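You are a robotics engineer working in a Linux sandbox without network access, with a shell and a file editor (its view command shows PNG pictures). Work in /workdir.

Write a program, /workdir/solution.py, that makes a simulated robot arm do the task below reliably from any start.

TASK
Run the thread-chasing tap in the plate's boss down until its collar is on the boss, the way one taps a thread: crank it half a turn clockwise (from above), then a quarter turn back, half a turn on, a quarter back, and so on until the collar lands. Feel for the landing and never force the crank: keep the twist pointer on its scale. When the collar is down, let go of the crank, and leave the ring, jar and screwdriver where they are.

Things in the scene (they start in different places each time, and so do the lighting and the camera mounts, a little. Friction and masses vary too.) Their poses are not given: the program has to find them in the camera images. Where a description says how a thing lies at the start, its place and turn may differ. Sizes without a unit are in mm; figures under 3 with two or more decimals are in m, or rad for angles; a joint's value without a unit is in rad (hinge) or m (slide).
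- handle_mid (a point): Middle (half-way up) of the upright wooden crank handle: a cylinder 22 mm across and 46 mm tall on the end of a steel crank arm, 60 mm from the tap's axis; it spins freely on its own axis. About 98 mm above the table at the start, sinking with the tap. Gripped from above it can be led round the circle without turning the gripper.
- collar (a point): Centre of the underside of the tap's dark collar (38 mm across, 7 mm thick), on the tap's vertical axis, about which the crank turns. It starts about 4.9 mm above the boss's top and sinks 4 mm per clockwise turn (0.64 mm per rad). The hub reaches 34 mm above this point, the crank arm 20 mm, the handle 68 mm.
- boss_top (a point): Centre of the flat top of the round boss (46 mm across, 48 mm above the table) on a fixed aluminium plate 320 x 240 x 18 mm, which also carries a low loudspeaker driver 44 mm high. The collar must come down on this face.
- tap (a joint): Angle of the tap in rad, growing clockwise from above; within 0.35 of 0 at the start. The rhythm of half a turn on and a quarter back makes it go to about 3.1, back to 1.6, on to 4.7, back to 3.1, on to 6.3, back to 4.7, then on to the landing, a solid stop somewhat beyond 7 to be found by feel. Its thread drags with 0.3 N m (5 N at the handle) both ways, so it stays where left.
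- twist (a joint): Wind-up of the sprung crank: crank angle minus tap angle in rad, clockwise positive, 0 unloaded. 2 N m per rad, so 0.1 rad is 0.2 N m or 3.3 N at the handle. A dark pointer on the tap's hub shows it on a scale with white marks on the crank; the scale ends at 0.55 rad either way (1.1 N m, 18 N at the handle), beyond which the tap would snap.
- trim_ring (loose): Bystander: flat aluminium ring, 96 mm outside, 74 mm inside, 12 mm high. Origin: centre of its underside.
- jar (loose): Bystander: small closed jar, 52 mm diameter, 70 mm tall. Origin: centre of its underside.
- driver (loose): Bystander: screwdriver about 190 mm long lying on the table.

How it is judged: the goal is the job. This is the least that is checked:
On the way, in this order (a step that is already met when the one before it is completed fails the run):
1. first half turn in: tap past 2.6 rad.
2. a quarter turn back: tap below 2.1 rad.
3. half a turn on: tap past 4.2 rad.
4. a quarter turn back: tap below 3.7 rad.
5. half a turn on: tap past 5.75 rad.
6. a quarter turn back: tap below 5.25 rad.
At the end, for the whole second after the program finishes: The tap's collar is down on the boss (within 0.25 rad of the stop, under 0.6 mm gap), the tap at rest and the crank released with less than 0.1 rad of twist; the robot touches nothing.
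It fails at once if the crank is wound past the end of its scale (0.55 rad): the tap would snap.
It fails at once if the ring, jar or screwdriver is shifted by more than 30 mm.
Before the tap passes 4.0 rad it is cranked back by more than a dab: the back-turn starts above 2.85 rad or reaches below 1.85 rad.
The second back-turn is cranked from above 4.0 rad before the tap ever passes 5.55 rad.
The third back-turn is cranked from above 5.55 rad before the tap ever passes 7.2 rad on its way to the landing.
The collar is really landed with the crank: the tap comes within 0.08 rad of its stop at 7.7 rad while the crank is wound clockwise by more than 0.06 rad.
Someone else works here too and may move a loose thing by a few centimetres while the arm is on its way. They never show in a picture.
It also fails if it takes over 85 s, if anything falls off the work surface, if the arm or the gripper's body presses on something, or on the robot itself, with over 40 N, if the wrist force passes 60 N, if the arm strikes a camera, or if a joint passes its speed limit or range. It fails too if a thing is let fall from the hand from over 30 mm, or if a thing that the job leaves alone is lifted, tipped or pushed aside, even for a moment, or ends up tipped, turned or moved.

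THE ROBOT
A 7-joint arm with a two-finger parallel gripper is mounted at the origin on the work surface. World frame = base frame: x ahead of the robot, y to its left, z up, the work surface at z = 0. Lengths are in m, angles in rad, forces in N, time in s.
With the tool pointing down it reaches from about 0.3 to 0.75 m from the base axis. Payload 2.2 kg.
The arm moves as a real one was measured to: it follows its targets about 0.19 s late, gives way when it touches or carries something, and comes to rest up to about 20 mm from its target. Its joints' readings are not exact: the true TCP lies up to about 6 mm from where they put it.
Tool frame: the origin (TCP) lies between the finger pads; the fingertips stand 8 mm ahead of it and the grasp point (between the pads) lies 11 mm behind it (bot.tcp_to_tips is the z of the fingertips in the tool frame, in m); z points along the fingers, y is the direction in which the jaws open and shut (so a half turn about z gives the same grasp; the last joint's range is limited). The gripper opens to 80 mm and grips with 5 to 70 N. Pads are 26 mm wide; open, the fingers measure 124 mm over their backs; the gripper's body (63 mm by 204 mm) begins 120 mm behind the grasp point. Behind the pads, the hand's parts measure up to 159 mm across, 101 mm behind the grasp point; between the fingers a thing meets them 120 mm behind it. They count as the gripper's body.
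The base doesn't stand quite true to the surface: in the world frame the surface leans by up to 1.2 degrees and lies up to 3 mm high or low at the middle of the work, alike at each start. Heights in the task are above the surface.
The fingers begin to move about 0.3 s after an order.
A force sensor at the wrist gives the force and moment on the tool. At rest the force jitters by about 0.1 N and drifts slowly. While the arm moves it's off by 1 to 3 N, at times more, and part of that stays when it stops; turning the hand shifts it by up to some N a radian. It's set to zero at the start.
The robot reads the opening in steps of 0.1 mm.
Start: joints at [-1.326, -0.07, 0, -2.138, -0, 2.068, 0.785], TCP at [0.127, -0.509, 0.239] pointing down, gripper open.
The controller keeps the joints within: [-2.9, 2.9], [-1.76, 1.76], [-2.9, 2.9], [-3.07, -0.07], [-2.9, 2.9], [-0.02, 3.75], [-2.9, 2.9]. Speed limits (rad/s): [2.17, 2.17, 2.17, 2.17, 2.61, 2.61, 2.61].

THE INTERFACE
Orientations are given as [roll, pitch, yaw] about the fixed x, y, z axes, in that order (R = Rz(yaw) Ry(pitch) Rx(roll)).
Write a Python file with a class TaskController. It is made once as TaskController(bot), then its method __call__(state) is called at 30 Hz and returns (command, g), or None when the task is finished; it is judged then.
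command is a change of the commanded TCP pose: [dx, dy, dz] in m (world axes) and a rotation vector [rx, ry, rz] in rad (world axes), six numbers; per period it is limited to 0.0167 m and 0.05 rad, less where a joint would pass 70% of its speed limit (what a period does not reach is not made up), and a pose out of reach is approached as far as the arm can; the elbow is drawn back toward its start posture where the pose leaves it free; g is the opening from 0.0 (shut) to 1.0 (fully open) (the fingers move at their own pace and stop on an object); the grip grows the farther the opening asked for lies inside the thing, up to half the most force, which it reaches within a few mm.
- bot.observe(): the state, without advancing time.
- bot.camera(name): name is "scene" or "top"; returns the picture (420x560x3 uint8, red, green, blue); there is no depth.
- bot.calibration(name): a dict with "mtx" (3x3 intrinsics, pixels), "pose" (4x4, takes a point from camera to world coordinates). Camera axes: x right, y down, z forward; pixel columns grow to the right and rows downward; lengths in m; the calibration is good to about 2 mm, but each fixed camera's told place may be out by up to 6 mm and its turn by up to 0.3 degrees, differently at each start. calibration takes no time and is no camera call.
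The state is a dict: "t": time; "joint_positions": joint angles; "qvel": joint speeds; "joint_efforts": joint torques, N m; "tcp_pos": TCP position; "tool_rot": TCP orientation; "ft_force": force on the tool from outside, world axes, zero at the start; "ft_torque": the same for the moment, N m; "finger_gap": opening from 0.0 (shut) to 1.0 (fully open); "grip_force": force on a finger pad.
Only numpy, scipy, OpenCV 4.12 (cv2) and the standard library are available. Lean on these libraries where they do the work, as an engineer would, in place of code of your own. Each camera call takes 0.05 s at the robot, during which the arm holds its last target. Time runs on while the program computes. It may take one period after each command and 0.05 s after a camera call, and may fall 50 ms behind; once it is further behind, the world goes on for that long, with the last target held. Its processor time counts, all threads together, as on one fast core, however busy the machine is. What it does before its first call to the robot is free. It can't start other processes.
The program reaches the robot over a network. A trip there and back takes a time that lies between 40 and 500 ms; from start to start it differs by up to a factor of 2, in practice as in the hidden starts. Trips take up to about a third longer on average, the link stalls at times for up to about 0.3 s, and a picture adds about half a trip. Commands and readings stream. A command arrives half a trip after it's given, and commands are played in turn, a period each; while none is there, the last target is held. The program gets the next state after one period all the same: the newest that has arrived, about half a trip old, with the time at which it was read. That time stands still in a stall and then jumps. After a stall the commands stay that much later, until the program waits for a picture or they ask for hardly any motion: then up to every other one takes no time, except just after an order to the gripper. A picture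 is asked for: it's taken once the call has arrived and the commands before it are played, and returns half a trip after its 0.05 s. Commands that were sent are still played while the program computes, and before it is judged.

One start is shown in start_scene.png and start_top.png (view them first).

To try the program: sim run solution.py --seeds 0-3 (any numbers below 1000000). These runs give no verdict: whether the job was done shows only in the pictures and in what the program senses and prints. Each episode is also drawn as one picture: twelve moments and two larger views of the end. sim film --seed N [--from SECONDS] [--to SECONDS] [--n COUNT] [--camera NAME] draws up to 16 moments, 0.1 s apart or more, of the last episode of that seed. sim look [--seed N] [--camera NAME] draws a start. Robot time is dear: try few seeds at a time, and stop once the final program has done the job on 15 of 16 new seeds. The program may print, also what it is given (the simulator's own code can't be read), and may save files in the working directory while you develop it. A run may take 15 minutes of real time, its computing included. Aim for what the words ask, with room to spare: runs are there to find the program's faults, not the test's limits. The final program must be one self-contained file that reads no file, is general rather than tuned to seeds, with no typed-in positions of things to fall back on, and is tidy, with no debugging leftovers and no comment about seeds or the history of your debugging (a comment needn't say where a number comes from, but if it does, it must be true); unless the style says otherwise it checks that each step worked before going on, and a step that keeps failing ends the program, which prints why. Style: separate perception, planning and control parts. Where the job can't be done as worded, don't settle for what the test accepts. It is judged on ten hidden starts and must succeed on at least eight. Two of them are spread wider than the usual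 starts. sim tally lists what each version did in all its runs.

View /workdir/start_scene.png

View /workdir/start_top.png

```bash
cd /workdir; ls -la; sim --help; sim run --help; sim look --help; sim film --help; nproc; python3 -V
```

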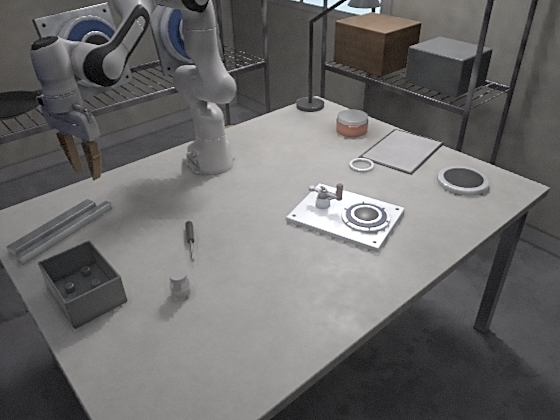

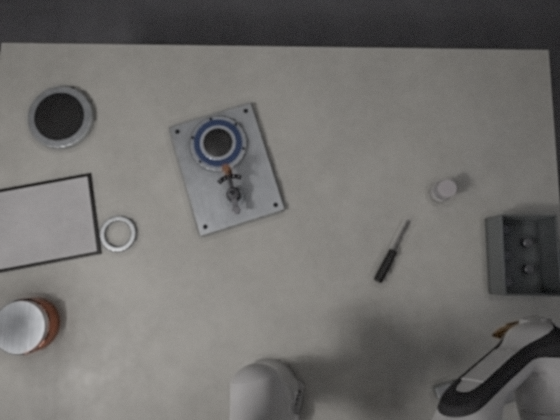

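```text
total 604
drwxr-xr-x  3 agent agent   4096 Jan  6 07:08 .
drwxr-xr-x 23 root  root    4096 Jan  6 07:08 ..
drwxr-xr-x  2 agent agent   4096 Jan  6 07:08 pics
-rw-r--r--  1 agent agent 327719 Jan  1  1970 start_scene.png
-rw-r--r--  1 agent agent 270996 Jan  1  1970 start_top.png
usage: sim [-h] {run,look,film,tally} ...

positional arguments:
  {run,look,film,tally}

options:
  -h, --help            show this help message and exit
usage: sim run [-h] [--seeds SEEDS] [--film] program

positional arguments:
  program

options:
  -h, --help     show this help message and exit
  --seeds SEEDS
  --film
usage: sim look [-h] [--seed SEED] [--camera CAMERA]

options:
  -h, --help       show this help message and exit
  --seed SEED
  --camera CAMERA
usage: sim film [-h] [--seed SEED] [--from START] [--to STOP] [--n N]
                [--camera CAMERA]

options:
  -h, --help       show this help message and exit
  --seed SEED
  --from START
  --to STOP
  --n N
  --camera CAMERA
4
Python 3.13.15
```

```bash
cd /workdir; for s in 0 1 2 3; do sim look --seed $s --camera top; sim look --seed $s --camera scene; done; ls -la pics; python3 -c "import cv2,scipy,numpy;print(cv2.__version__,scipy.__version__,numpy.__version__)"; python3 -c "import matplotlib; print('mpl')"
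```

```text
picture: /workdir/pics/look_1.png
picture: /workdir/pics/look_2.png
picture: /workdir/pics/look_3.png
picture: /workdir/pics/look_4.png
picture: /workdir/pics/look_5.png
picture: /workdir/pics/look_6.png
picture: /workdir/pics/look_7.png
picture: /workdir/pics/look_8.png
total 2348
drwxr-xr-x 2 agent agent   4096 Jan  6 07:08 .
drwxr-xr-x 3 agent agent   4096 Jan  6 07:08 ..
-rw-r--r-- 1 agent agent 266042 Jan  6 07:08 look_1.png
-rw-r--r-- 1 agent agent 323807 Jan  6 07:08 look_2.png
-rw-r--r-- 1 agent agent 265686 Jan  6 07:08 look_3.png
-rw-r--r-- 1 agent agent 330049 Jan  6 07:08 look_4.png
-rw-r--r-- 1 agent agent 277639 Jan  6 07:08 look_5.png
-rw-r--r-- 1 agent agent 327043 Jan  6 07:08 look_6.png
-rw-r--r-- 1 agent agent 267652 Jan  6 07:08 look_7.png
-rw-r--r-- 1 agent agent 323982 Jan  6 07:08 look_8.png
4.12.0 1.16.1 2.3.5
Traceback (most recent call last):
  File "<string>", line 1, in <module>
    import matplotlib; print('mpl')
    ^^^^^^^^^^^^^^^^^
ModuleNotFoundError: No module named 'matplotlib'
```

```bash
cd /workdir; python3 -c "
import cv2,numpy as np
I=[cv2.imread(f'pics/look_{i}.png') for i in range(1,9)]
print(I[0].shape)
cv2.imwrite('m.png',np.vstack([np.hstack(I[0::2][:2]+I[1::2][:2]),np.hstack(I[0::2][2:]+I[1::2][2:])]))
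a=cv2.imread('start_top.png')[95:245,160:310]; b=cv2.imread('start_scene.png')[140:290,270:420]
cv2.imwrite('z.png',cv2.resize(np.hstack([a,b]),None,fx=6,fy=6,interpolation=cv2.INTER_CUBIC))
"
```

View /workdir/m.png

View /workdir/z.png

```text
(420, 560, 3)
```

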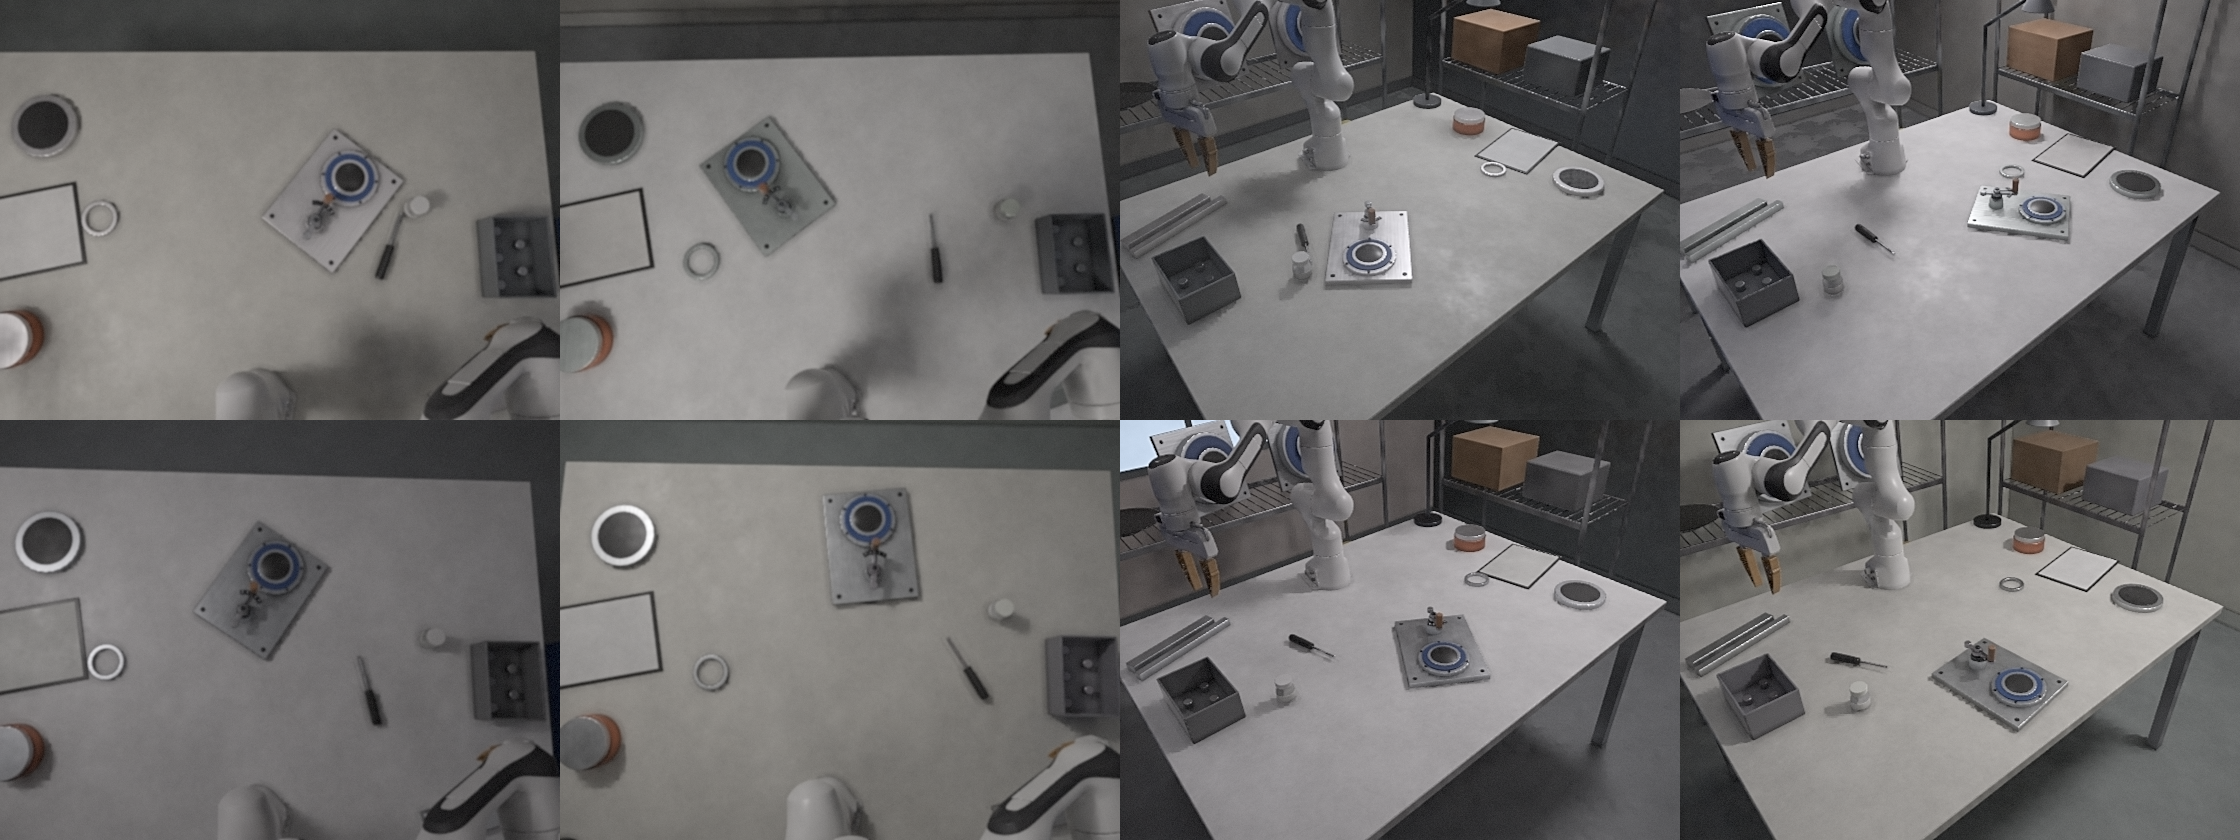

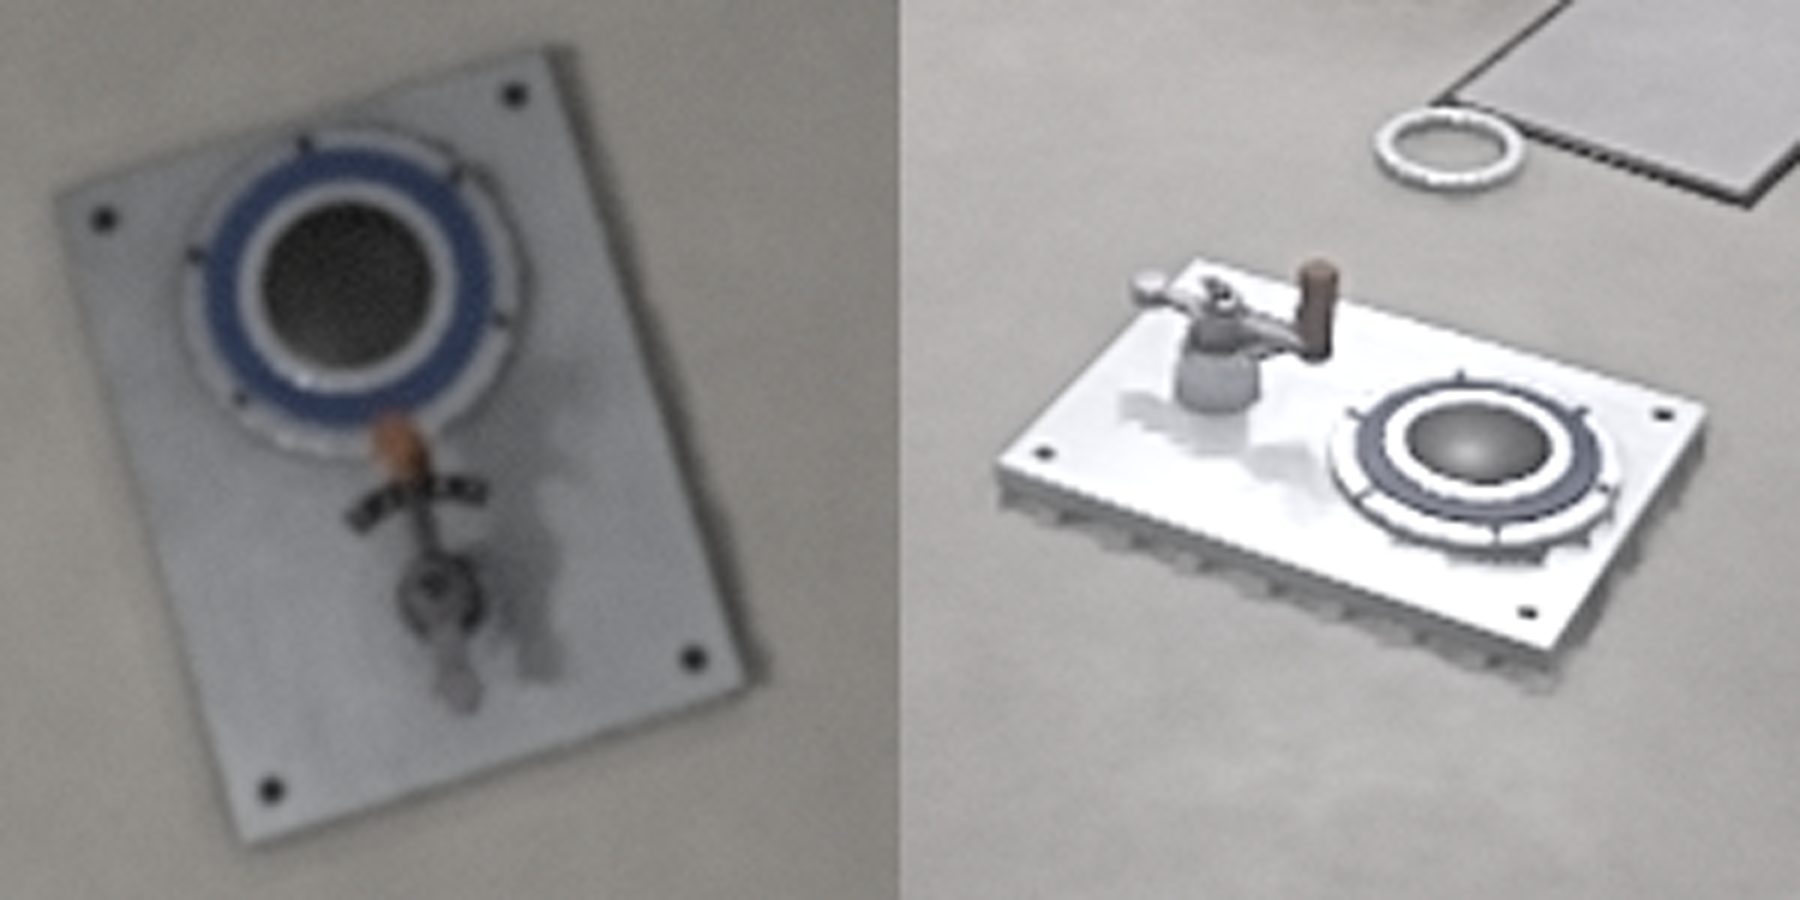

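```bash
cd /workdir; mkdir -p data; cat > capture.py <<'E'
import numpy as np, glob, pickle
class TaskController:
    def __init__(s,bot): s.bot=bot
    def __call__(s,st):
        d={'st':st}
        for n in('top','scene'):
            d[n]=[s.bot.camera(n) for _ in range(2)]; d[n+'_cal']=s.bot.calibration(n)
        k=len(glob.glob('/workdir/data/cap_*'))
        h=abs(hash(d['top_cal']['pose'].tobytes()))%100000
        pickle.dump(d,open(f'/workdir/data/cap_{k:02d}_{h}.pkl','wb'))
        print(k,h,st['t'],s.bot.observe()['t'],s.bot.tcp_to_tips)
        if k==0: print(st,d['top_cal'],d['scene_cal'])
        return None
E
time sim run capture.py --seeds 0-11; ls data pics
```

```text
seed 0: ran (1.99 s)
  peaks (forces smoothed over 0.04 s; joint_speed as a share of its limit): {'wrist_N': 0.04, 'joint_speed': 0.0}
  printed:
    3 1007 0.0 0.65 0.008
seed 1: ran (1.97 s)
  peaks (forces smoothed over 0.04 s; joint_speed as a share of its limit): {'wrist_N': 0.04, 'joint_speed': 0.0}
  printed:
    1 47664 0.0 0.625 0.008
seed 2: ran (1.81 s)
  peaks (forces smoothed over 0.04 s; joint_speed as a share of its limit): {'wrist_N': 0.04, 'joint_speed': 0.0}
  printed:
    0 2694 0.0 0.4833 0.008
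    {'t': 0.0, 'joint_positions': array([-1.32599770e+00, -6.57321622e-02,  1.04607371e-06, -2.13725055e+00,
           -5.70988779e-06,  2.06799653e+00,  7.85000411e-01]), 'qvel': array([ 0.00047857, -0.00026289,  0.00067384, -0.00094985,  0.00046295,
           -0.00019433,  0.00018323]), 'joint_efforts': array([  0.25494144, -28.5486822 ,   0.21342228,  22.91238905,
             0.57742797,   2.47136894,  -0.08110369]), 'tcp_pos': array([ 0.12722829, -0.50930594,  0.23715783]), 'tool_rot': array([ 3.14158757,  0.00352186, -1.32599435]), 'ft_force': array([0., 0., 0.]), 'ft_torque': array([ 0.0016647 ,  0.00868485, -0.00473009]), 'grip_force': 0.0, 'finger_gap': 0.9993291925465839} {'mtx': array([[448.4170908 ,   0.        , 279.65259097],
           [  0.        , 448.4170908 , 205.38476701],
           [  0.        ,   0.        ,   1.        ]]), 'pose': array([[ 0.01465705, -0.98659499,  0.16252848,  0.29878513],
           [-0.9991092 , -0.02088383, -0.03666981, -0.00731578],
           [ 0.03957246, -0.16184623, -0.98602222,  1.24002273],
           [ 0.        ,  0.        ,  0.        ,  1.        ]])} {'mtx': array([[476.45309367,   0.        , 281.87583191],
           [  0.        , 476.45309367, 202.75278699],
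           [  0.        ,   0.        ,   1.        ]]), 'pose': array([[ 0.65586335,  0.41336229, -0.63164459,  1.4389749 ],
           [ 0.75412712, -0.39613699,  0.52380127, -0.83928912],
           [-0.03369809, -0.81988237, -0.57153945,  0.93914981],
           [ 0.        ,  0.        ,  0.        ,  1.        ]])}
seed 3: ran (1.87 s)
  peaks (forces smoothed over 0.04 s; joint_speed as a share of its limit): {'wrist_N': 0.04, 'joint_speed': 0.0}
  printed:
    2 86822 0.0 0.5417 0.008
seed 4: ran (2.03 s)
  peaks (forces smoothed over 0.04 s; joint_speed as a share of its limit): {'wrist_N': 0.04, 'joint_speed': 0.0}
  printed:
    6 14725 0.0 0.6833 0.008
seed 5: ran (1.82 s)
  peaks (forces smoothed over 0.04 s; joint_speed as a share of its limit): {'wrist_N': 0.04, 'joint_speed': 0.0}
  printed:
    4 66337 0.0 0.5 0.008
seed 6: ran (1.83 s)
  peaks (forces smoothed over 0.04 s; joint_speed as a share of its limit): {'wrist_N': 0.04, 'joint_speed': 0.0}
  printed:
    5 74447 0.0 0.5 0.008
seed 7: ran (1.97 s)
  peaks (forces smoothed over 0.04 s; joint_speed as a share of its limit): {'wrist_N': 0.04, 'joint_speed': 0.0}
  printed:
    7 2130 0.0 0.6333 0.008
seed 8: ran (1.98 s)
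  peaks (forces smoothed over 0.04 s; joint_speed as a share of its limit): {'wrist_N': 0.04, 'joint_speed': 0.0}
  printed:
    9 65088 0.0 0.65 0.008
seed 9: ran (1.98 s)
  peaks (forces smoothed over 0.04 s; joint_speed as a share of its limit): {'wrist_N': 0.04, 'joint_speed': 0.0}
  printed:
    8 33178 0.0 0.6417 0.008
seed 10: ran (2.02 s)
  peaks (forces smoothed over 0.04 s; joint_speed as a share of its limit): {'wrist_N': 0.04, 'joint_speed': 0.0}
  printed:
    10 6860 0.0 0.675 0.008
seed 11: ran (1.83 s)
  peaks (forces smoothed over 0.04 s; joint_speed as a share of its limit): {'wrist_N': 0.04, 'joint_speed': 0.0}
  printed:
    11 43009 0.0 0.5083 0.008
12 run
data:
cap_00_2694.pkl
cap_01_47664.pkl
cap_02_86822.pkl
cap_03_1007.pkl
cap_04_66337.pkl
cap_05_74447.pkl
cap_06_14725.pkl
cap_07_2130.pkl
cap_08_33178.pkl
cap_09_65088.pkl
cap_10_6860.pkl
cap_11_43009.pkl

pics:
look_1.png
look_2.png
look_3.png
look_4.png
look_5.png
look_6.png
look_7.png
look_8.png

real	0m10.469s
user	0m0.026s
sys	0m0.004s
```

```bash
cd /workdir; cat > ex.py <<'E'
import cv2,numpy as np,pickle,glob
def proj(cal,P):
    T=np.linalg.inv(cal['pose']); Q=P@T[:3,:3].T+T[:3,3]; q=Q@cal['mtx'].T
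    return q[...,:2]/q[...,2:]
def back(cal,uv,z):
    d=cal['pose'][:3,:3]@np.linalg.solve(cal['mtx'],[*uv,1]); o=cal['pose'][:3,3]
    return o+d*(z-o[2])/d[2]
def rect(img,cal,c,z,half=0.26,res=0.0013):
    a=np.arange(half,-half,-res); X,Y=np.meshgrid(a+c[0],a+c[1],indexing='ij')
    uv=proj(cal,np.dstack([X,Y,0*X+z])).astype('f4')
    return cv2.remap(img,uv[...,0],uv[...,1],cv2.INTER_CUBIC)
D=[pickle.load(open(f,'rb')) for f in sorted(glob.glob('data/cap*'))]
if __name__=='__main__':
  A=[];B=[]
  for d in D:
    im=np.mean(d['top'],0).astype('f4'); b=cv2.GaussianBlur(im,(0,0),1); m=(b[...,2]-b[...,0])/(b.sum(2)+30)>0.08
    n,l,s,c=cv2.connectedComponentsWithStats(m.astype('u1')); k=1+s[1:,4].argmax()
    p=back(d['top_cal'],c[k],0.035); print(p.round(3),s[k],np.sort(s[1:,4])[-3:])
    p=p-[0.06,0,0]
    A.append(rect(im,d['top_cal'],p,0.018)); B.append(rect(np.mean(d['scene'],0).astype('f4'),d['scene_cal'],p,0.018))
  for nm,L in(('a',A),('b',B)):
    cv2.imwrite(nm+'.png',np.vstack([np.hstack(L[i:i+4]) for i in(0,4,8)])[...,::-1].clip(0,255))
E
python3 ex.py
```

View /workdir/a.png

View /workdir/b.png

```text
[ 0.33  -0.804  0.035] [ 546  222   14  126 1147] [ 686 1147]
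[0.613 0.206 0.035] [166 141  49  46 772] [179 772]
[ 0.778 -0.098  0.035] [285  76  46  46 649] [649]
[ 0.569 -0.241  0.035] [325 155  49  46 626] [ 80 626]
[0.663 0.118 0.035] [193 118  49  47 803] [517 803]
[ 0.611 -0.139  0.035] [290 144  44  42 241] [ 28 241]
[ 0.706 -0.086  0.035] [276 109  47  44 568] [568]
[0.594 0.058 0.035] [226 139  45  43 328] [328]
[0.799 0.13  0.035] [193  84  47  43 539] [154 539]
[ 0.311 -0.808  0.035] [ 547  222   13  142 1226] [ 571 1226]
[ 0.296 -0.805  0.035] [ 547  214   13  145 1294] [ 754 1294]
[ 0.553 -0.081  0.035] [276 159  46  45 534] [534]
[ WARN:0@0.385] global loadsave.cpp:1063 imwrite_ Unsupported depth image for selected encoder is fallbacked to CV_8U.
```

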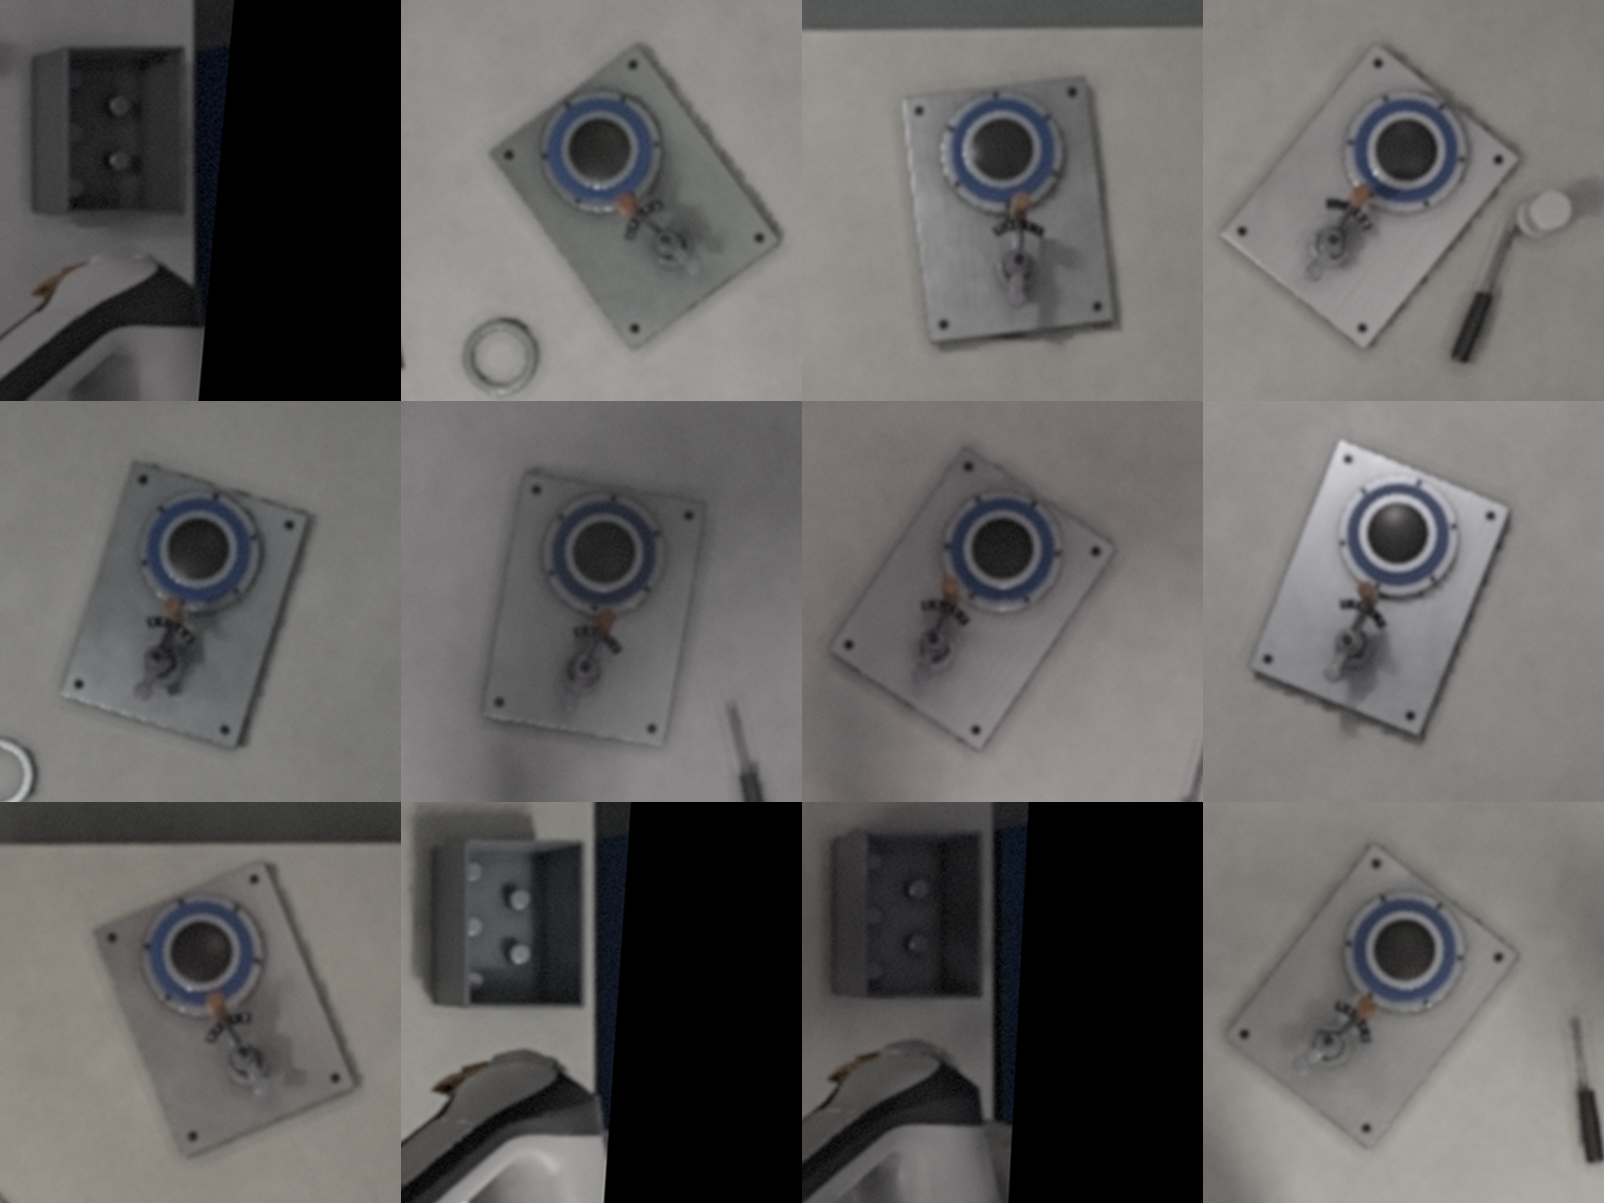

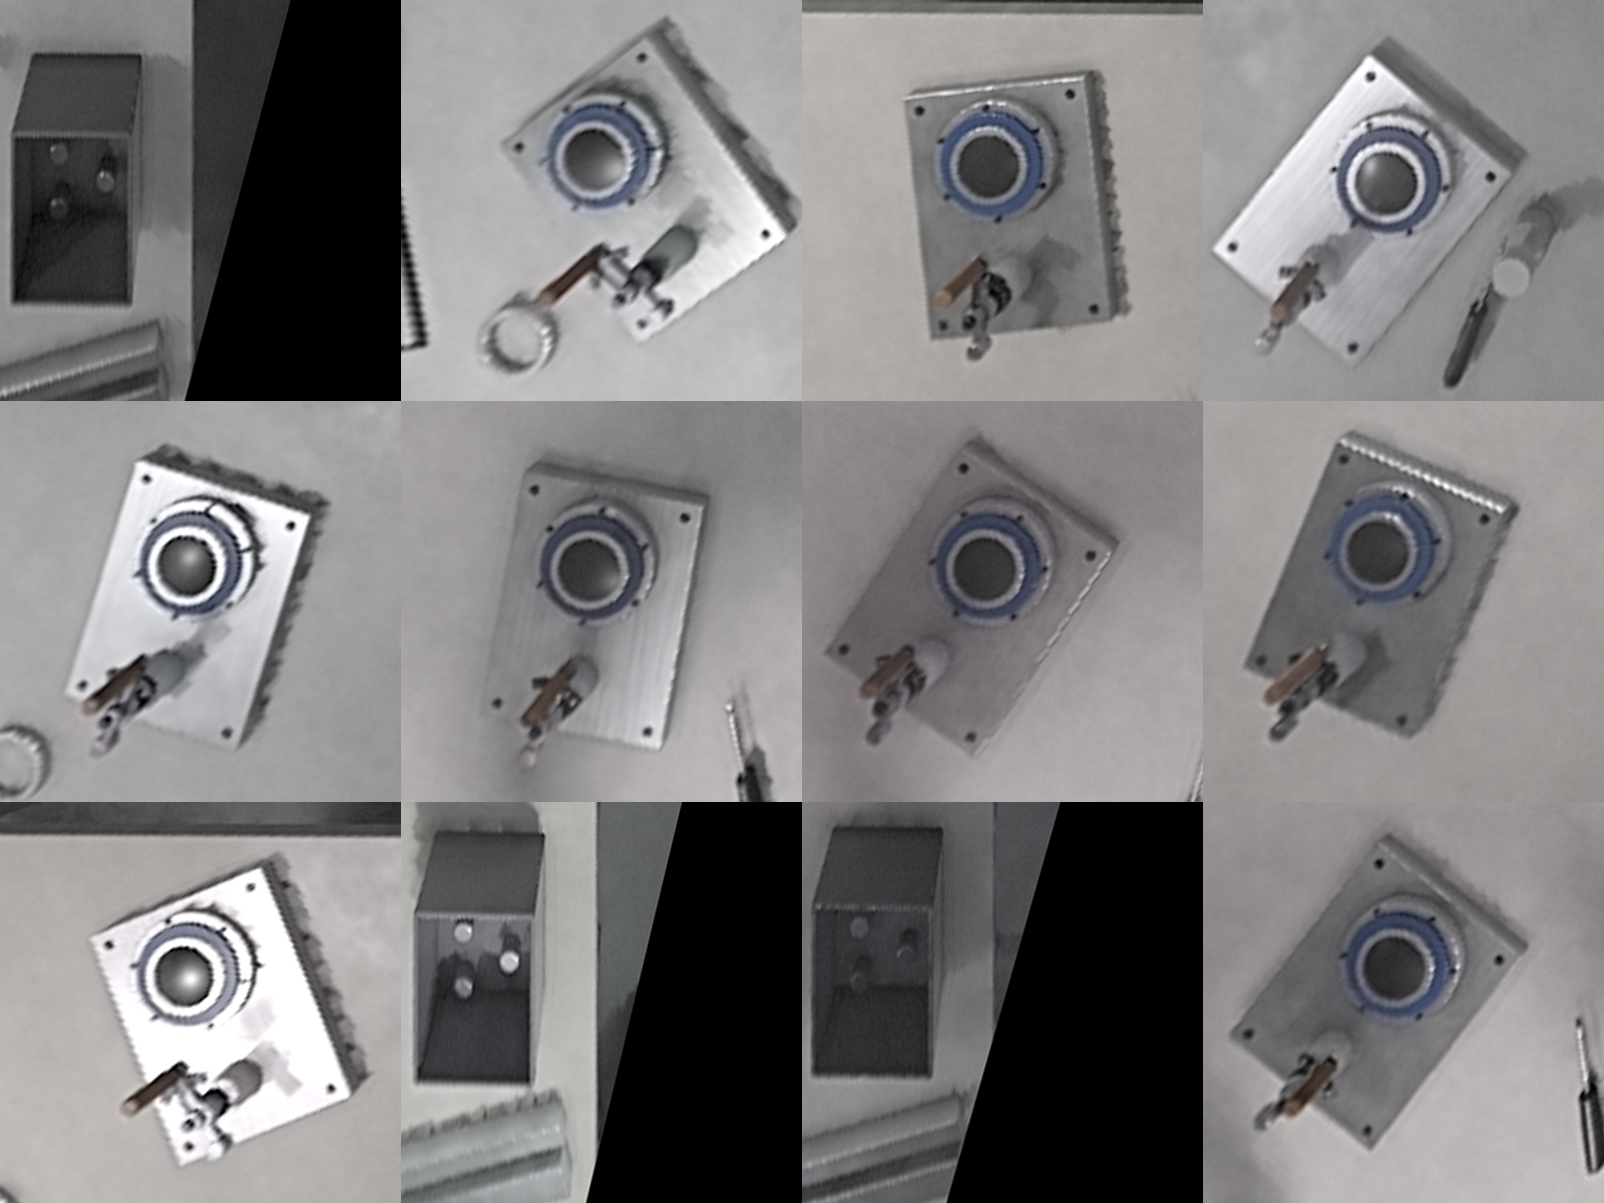

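```bash
cd /workdir; cat > ex2.py <<'E'
from ex import *
from scipy import ndimage as ni
def grid(img,cal,X,Y,z):
    uv=proj(cal,np.dstack([X,Y,0*X+z])).astype('f4')
    return cv2.remap(img,uv[...,0],uv[...,1],cv2.INTER_CUBIC,borderMode=cv2.BORDER_REPLICATE)
def R(a): return np.array([[np.cos(a),-np.sin(a)],[np.sin(a),np.cos(a)]])
H=np.array([[.14,.1],[.14,-.1],[-.14,-.1],[-.14,.1]])
out=[];outs=[]
for d in D:
    im=np.mean(d['top'],0).astype('f4'); cal=d['top_cal']
    res=.003; X,Y=np.meshgrid(np.arange(.15,1,res),np.arange(-.65,.65,res),indexing='ij')
    g=grid(im,cal,X,Y,.035); b=(g[...,2]-g[...,0])/(g.sum(2)+30)
    r=np.hypot(*np.mgrid[-30:31,-30:31])*res; k=((r>.052)&(r<.066))*1.; k/=k.sum(); k2=((r<.04)|((r>.074)&(r<.09)))*1.; k-=k2/k2.sum()
    s=cv2.filter2D(b,-1,k); i=np.unravel_index(s.argmax(),s.shape); sp=np.array([X[i],Y[i]])
    L=np.log(im.mean(2)+10); dog=cv2.GaussianBlur(L,(0,0),3)-cv2.GaussianBlur(L,(0,0),1.2)
    yaw=np.arange(0,6.283,.015); o=np.arange(-.009,.01,.003)
    best=(-1,)
    for dx in o:
      for dy in o:
        P=np.array([(H-[.07,0])@R(a).T for a in yaw])+sp+[dx,dy]
        v=grid(dog,cal,P[...,0],P[...,1],.018); sc=v.min(1)+v.mean(1); j=sc.argmax()
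        if sc[j]>best[0]: best=(sc[j],P[j],yaw[j])
    res_=[]
    for name in('top','scene'):
      im=np.mean(d[name],0).astype('f4'); cal=d[name+'_cal']; L=np.log(im.mean(2)+10);Q=[]
      for p in best[1]:
        a=np.arange(-.03,.0301,.0005); X,Y=np.meshgrid(a+p[0],a+p[1],indexing='ij')
        g=grid(L,cal,X,Y,.018); g=cv2.GaussianBlur(g,(0,0),12)-cv2.GaussianBlur(g,(0,0),6); g[np.hypot(X-p[0],Y-p[1])>(.008 if name=='top' else .018)]=-1
        i=np.unravel_index(g.argmax(),g.shape); Q.append([X[i],Y[i]])
      Q=np.array(Q); c=Q.mean(0); ya=np.angle(((Q-c)@[1,1j]*np.conj(H@[1,1j])).sum())
      loc=(Q-c)@R(ya); res_.append((c,ya))
      print(name,round(s.max(),3),round(best[0],2),c.round(4),round(ya,3),(np.abs(loc).mean(0)*1e3).round(1),(np.abs(loc-H).max()*1e3).round(1),((sp-c)@R(ya)*1e3).round(0), ((c-res_[0][0])*1e3).round(1))
    c,ya=res_[0]
    a=np.arange(.1,-.1,-.0005); U,V=np.meshgrid(a-.06,a,indexing='ij'); W=np.dstack([U,V])@R(ya).T+c
    im=np.mean(d['top'],0).astype('f4')
    out.append(grid(im,d['top_cal'],W[...,0],W[...,1],.087)); outs.append(grid(im,d['top_cal'],W[...,0],W[...,1],.11))
    g=outs[-1]; o=(g[...,0]-g[...,2])/(g.sum(2)+30); o=cv2.GaussianBlur(o,(0,0),4); m=o>.5*(o.max()+np.median(o)); print('   handle',round(o.max(),3),np.median(o).round(3),(U[m].mean()*1e3).round(1),(V[m].mean()*1e3).round(1))
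for o in out:
    for u in(-.06,-.07,-.08,-.09): cv2.circle(o,(200,int((0.04-u)/.0005)),1,(0,255,0),-1)
cv2.imwrite('a.png',(np.vstack([np.hstack(out[i:i+4]) for i in(0,4,8)])[...,::-1]*1.4).clip(0,255).astype('u1'))
E
python3 ex2.py
```

View /workdir/a.png

```text
top 0.137 0.75 [6.057e-01 5.000e-04] -0.571 [140.5 100.2] 0.9 [72.  0.] [0. 0.]
scene 0.137 0.75 [0.5954 0.0062] -0.576 [140.4  99.9] 1.6 [83.  1.] [-10.4   5.6]
   handle 0.148 -0.006 -28.3 4.9
top 0.148 0.73 [0.5577 0.1635] 0.629 [139.3  99.9] 0.9 [71. -0.] [0. 0.]
scene 0.148 0.73 [0.5657 0.1528] 0.616 [140.2  99.2] 2.4 [70. 14.] [  8.  -10.8]
   handle 0.151 -0.0 -28.9 12.4
top 0.139 0.72 [ 0.708  -0.1058] 0.117 [140.2 100.6] 0.9 [69. -0.] [0. 0.]
scene 0.139 0.72 [ 0.7064 -0.1044] 0.11 [140.4  98.4] 1.8 [71. -1.] [-1.6  1.4]
   handle 0.116 -0.002 -27.9 -6.6
top 0.141 0.86 [ 0.5156 -0.1981] -0.679 [140.7 100.2] 1.1 [70. -0.] [0. 0.]
scene 0.141 0.86 [ 0.5048 -0.1911] -0.672 [135.3  98.6] 14.4 [83.  1.] [-10.9   7. ]
   handle 0.154 0.007 -28.0 8.9
top 0.146 0.78 [0.5983 0.1392] -0.305 [139.5  99.5] 0.9 [71.  0.] [0. 0.]
scene 0.146 0.78 [0.5972 0.1356] -0.307 [141.   98.9] 2.8 [71.  4.] [-1.1 -3.6]
   handle 0.122 -0.011 -27.4 -7.2
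top 0.081 0.58 [ 0.541  -0.1297] -0.171 [140.2 100.5] 0.6 [69.  1.] [0. 0.]
scene 0.081 0.58 [ 0.5392 -0.1258] -0.179 [140.8  99.2] 2.2 [71. -2.] [-1.8  3.9]
   handle 0.12 -0.001 -29.0 -12.0
top 0.135 0.79 [ 0.6505 -0.047 ] -0.589 [139.7  99.5] 0.6 [69. -1.] [0. 0.]
scene 0.135 0.79 [ 0.6452 -0.0405] -0.592 [141.5 100.3] 2.9 [78. -3.] [-5.4  6.5]
   handle 0.131 0.007 -30.1 13.0
top 0.087 0.69 [0.5521 0.089 ] -0.38 [139.9  99.6] 0.6 [71.  1.] [0. 0.]
scene 0.087 0.69 [0.5488 0.0973] -0.393 [142.   99.5] 3.0 [77. -4.] [-3.3  8.3]
   handle 0.109 -0.007 -27.2 -5.3
top 0.128 0.67 [0.7321 0.0998] 0.388 [139.4  99.8] 0.9 [71.  0.] [0. 0.]
scene 0.128 0.67 [0.7281 0.1039] 0.373 [134.   96.6] 18.0 [73. -4.] [-4.   4.1]
   handle 0.138 0.014 -29.3 9.6
top 0.121 0.86 [0.5253 0.117 ] 0.401 [139.9 100.1] 0.4 [71.  0.] [0. 0.]
scene 0.121 0.86 [0.5399 0.1117] 0.381 [137.8  99.6] 4.3 [60. 12.] [14.6 -5.4]
   handle 0.138 -0.005 -26.2 -3.7
top 0.148 0.7 [ 0.6655 -0.1537] -0.493 [139.9 100.1] 0.4 [70. -2.] [0. 0.]
scene 0.148 0.7 [ 0.6676 -0.1456] -0.495 [140.  100.2] 1.5 [ 72. -10.] [2.1 8.1]
   handle 0.15 -0.006 -30.7 14.9
top 0.123 0.78 [ 0.5017 -0.0396] -0.657 [140.2 100.2] 0.6 [71. -0.] [0. 0.]
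scene 0.123 0.78 [ 0.5009 -0.0424] -0.662 [140.   99.8] 1.5 [70.  3.] [-0.9 -2.9]
   handle 0.168 0.007 -28.2 -12.4
```

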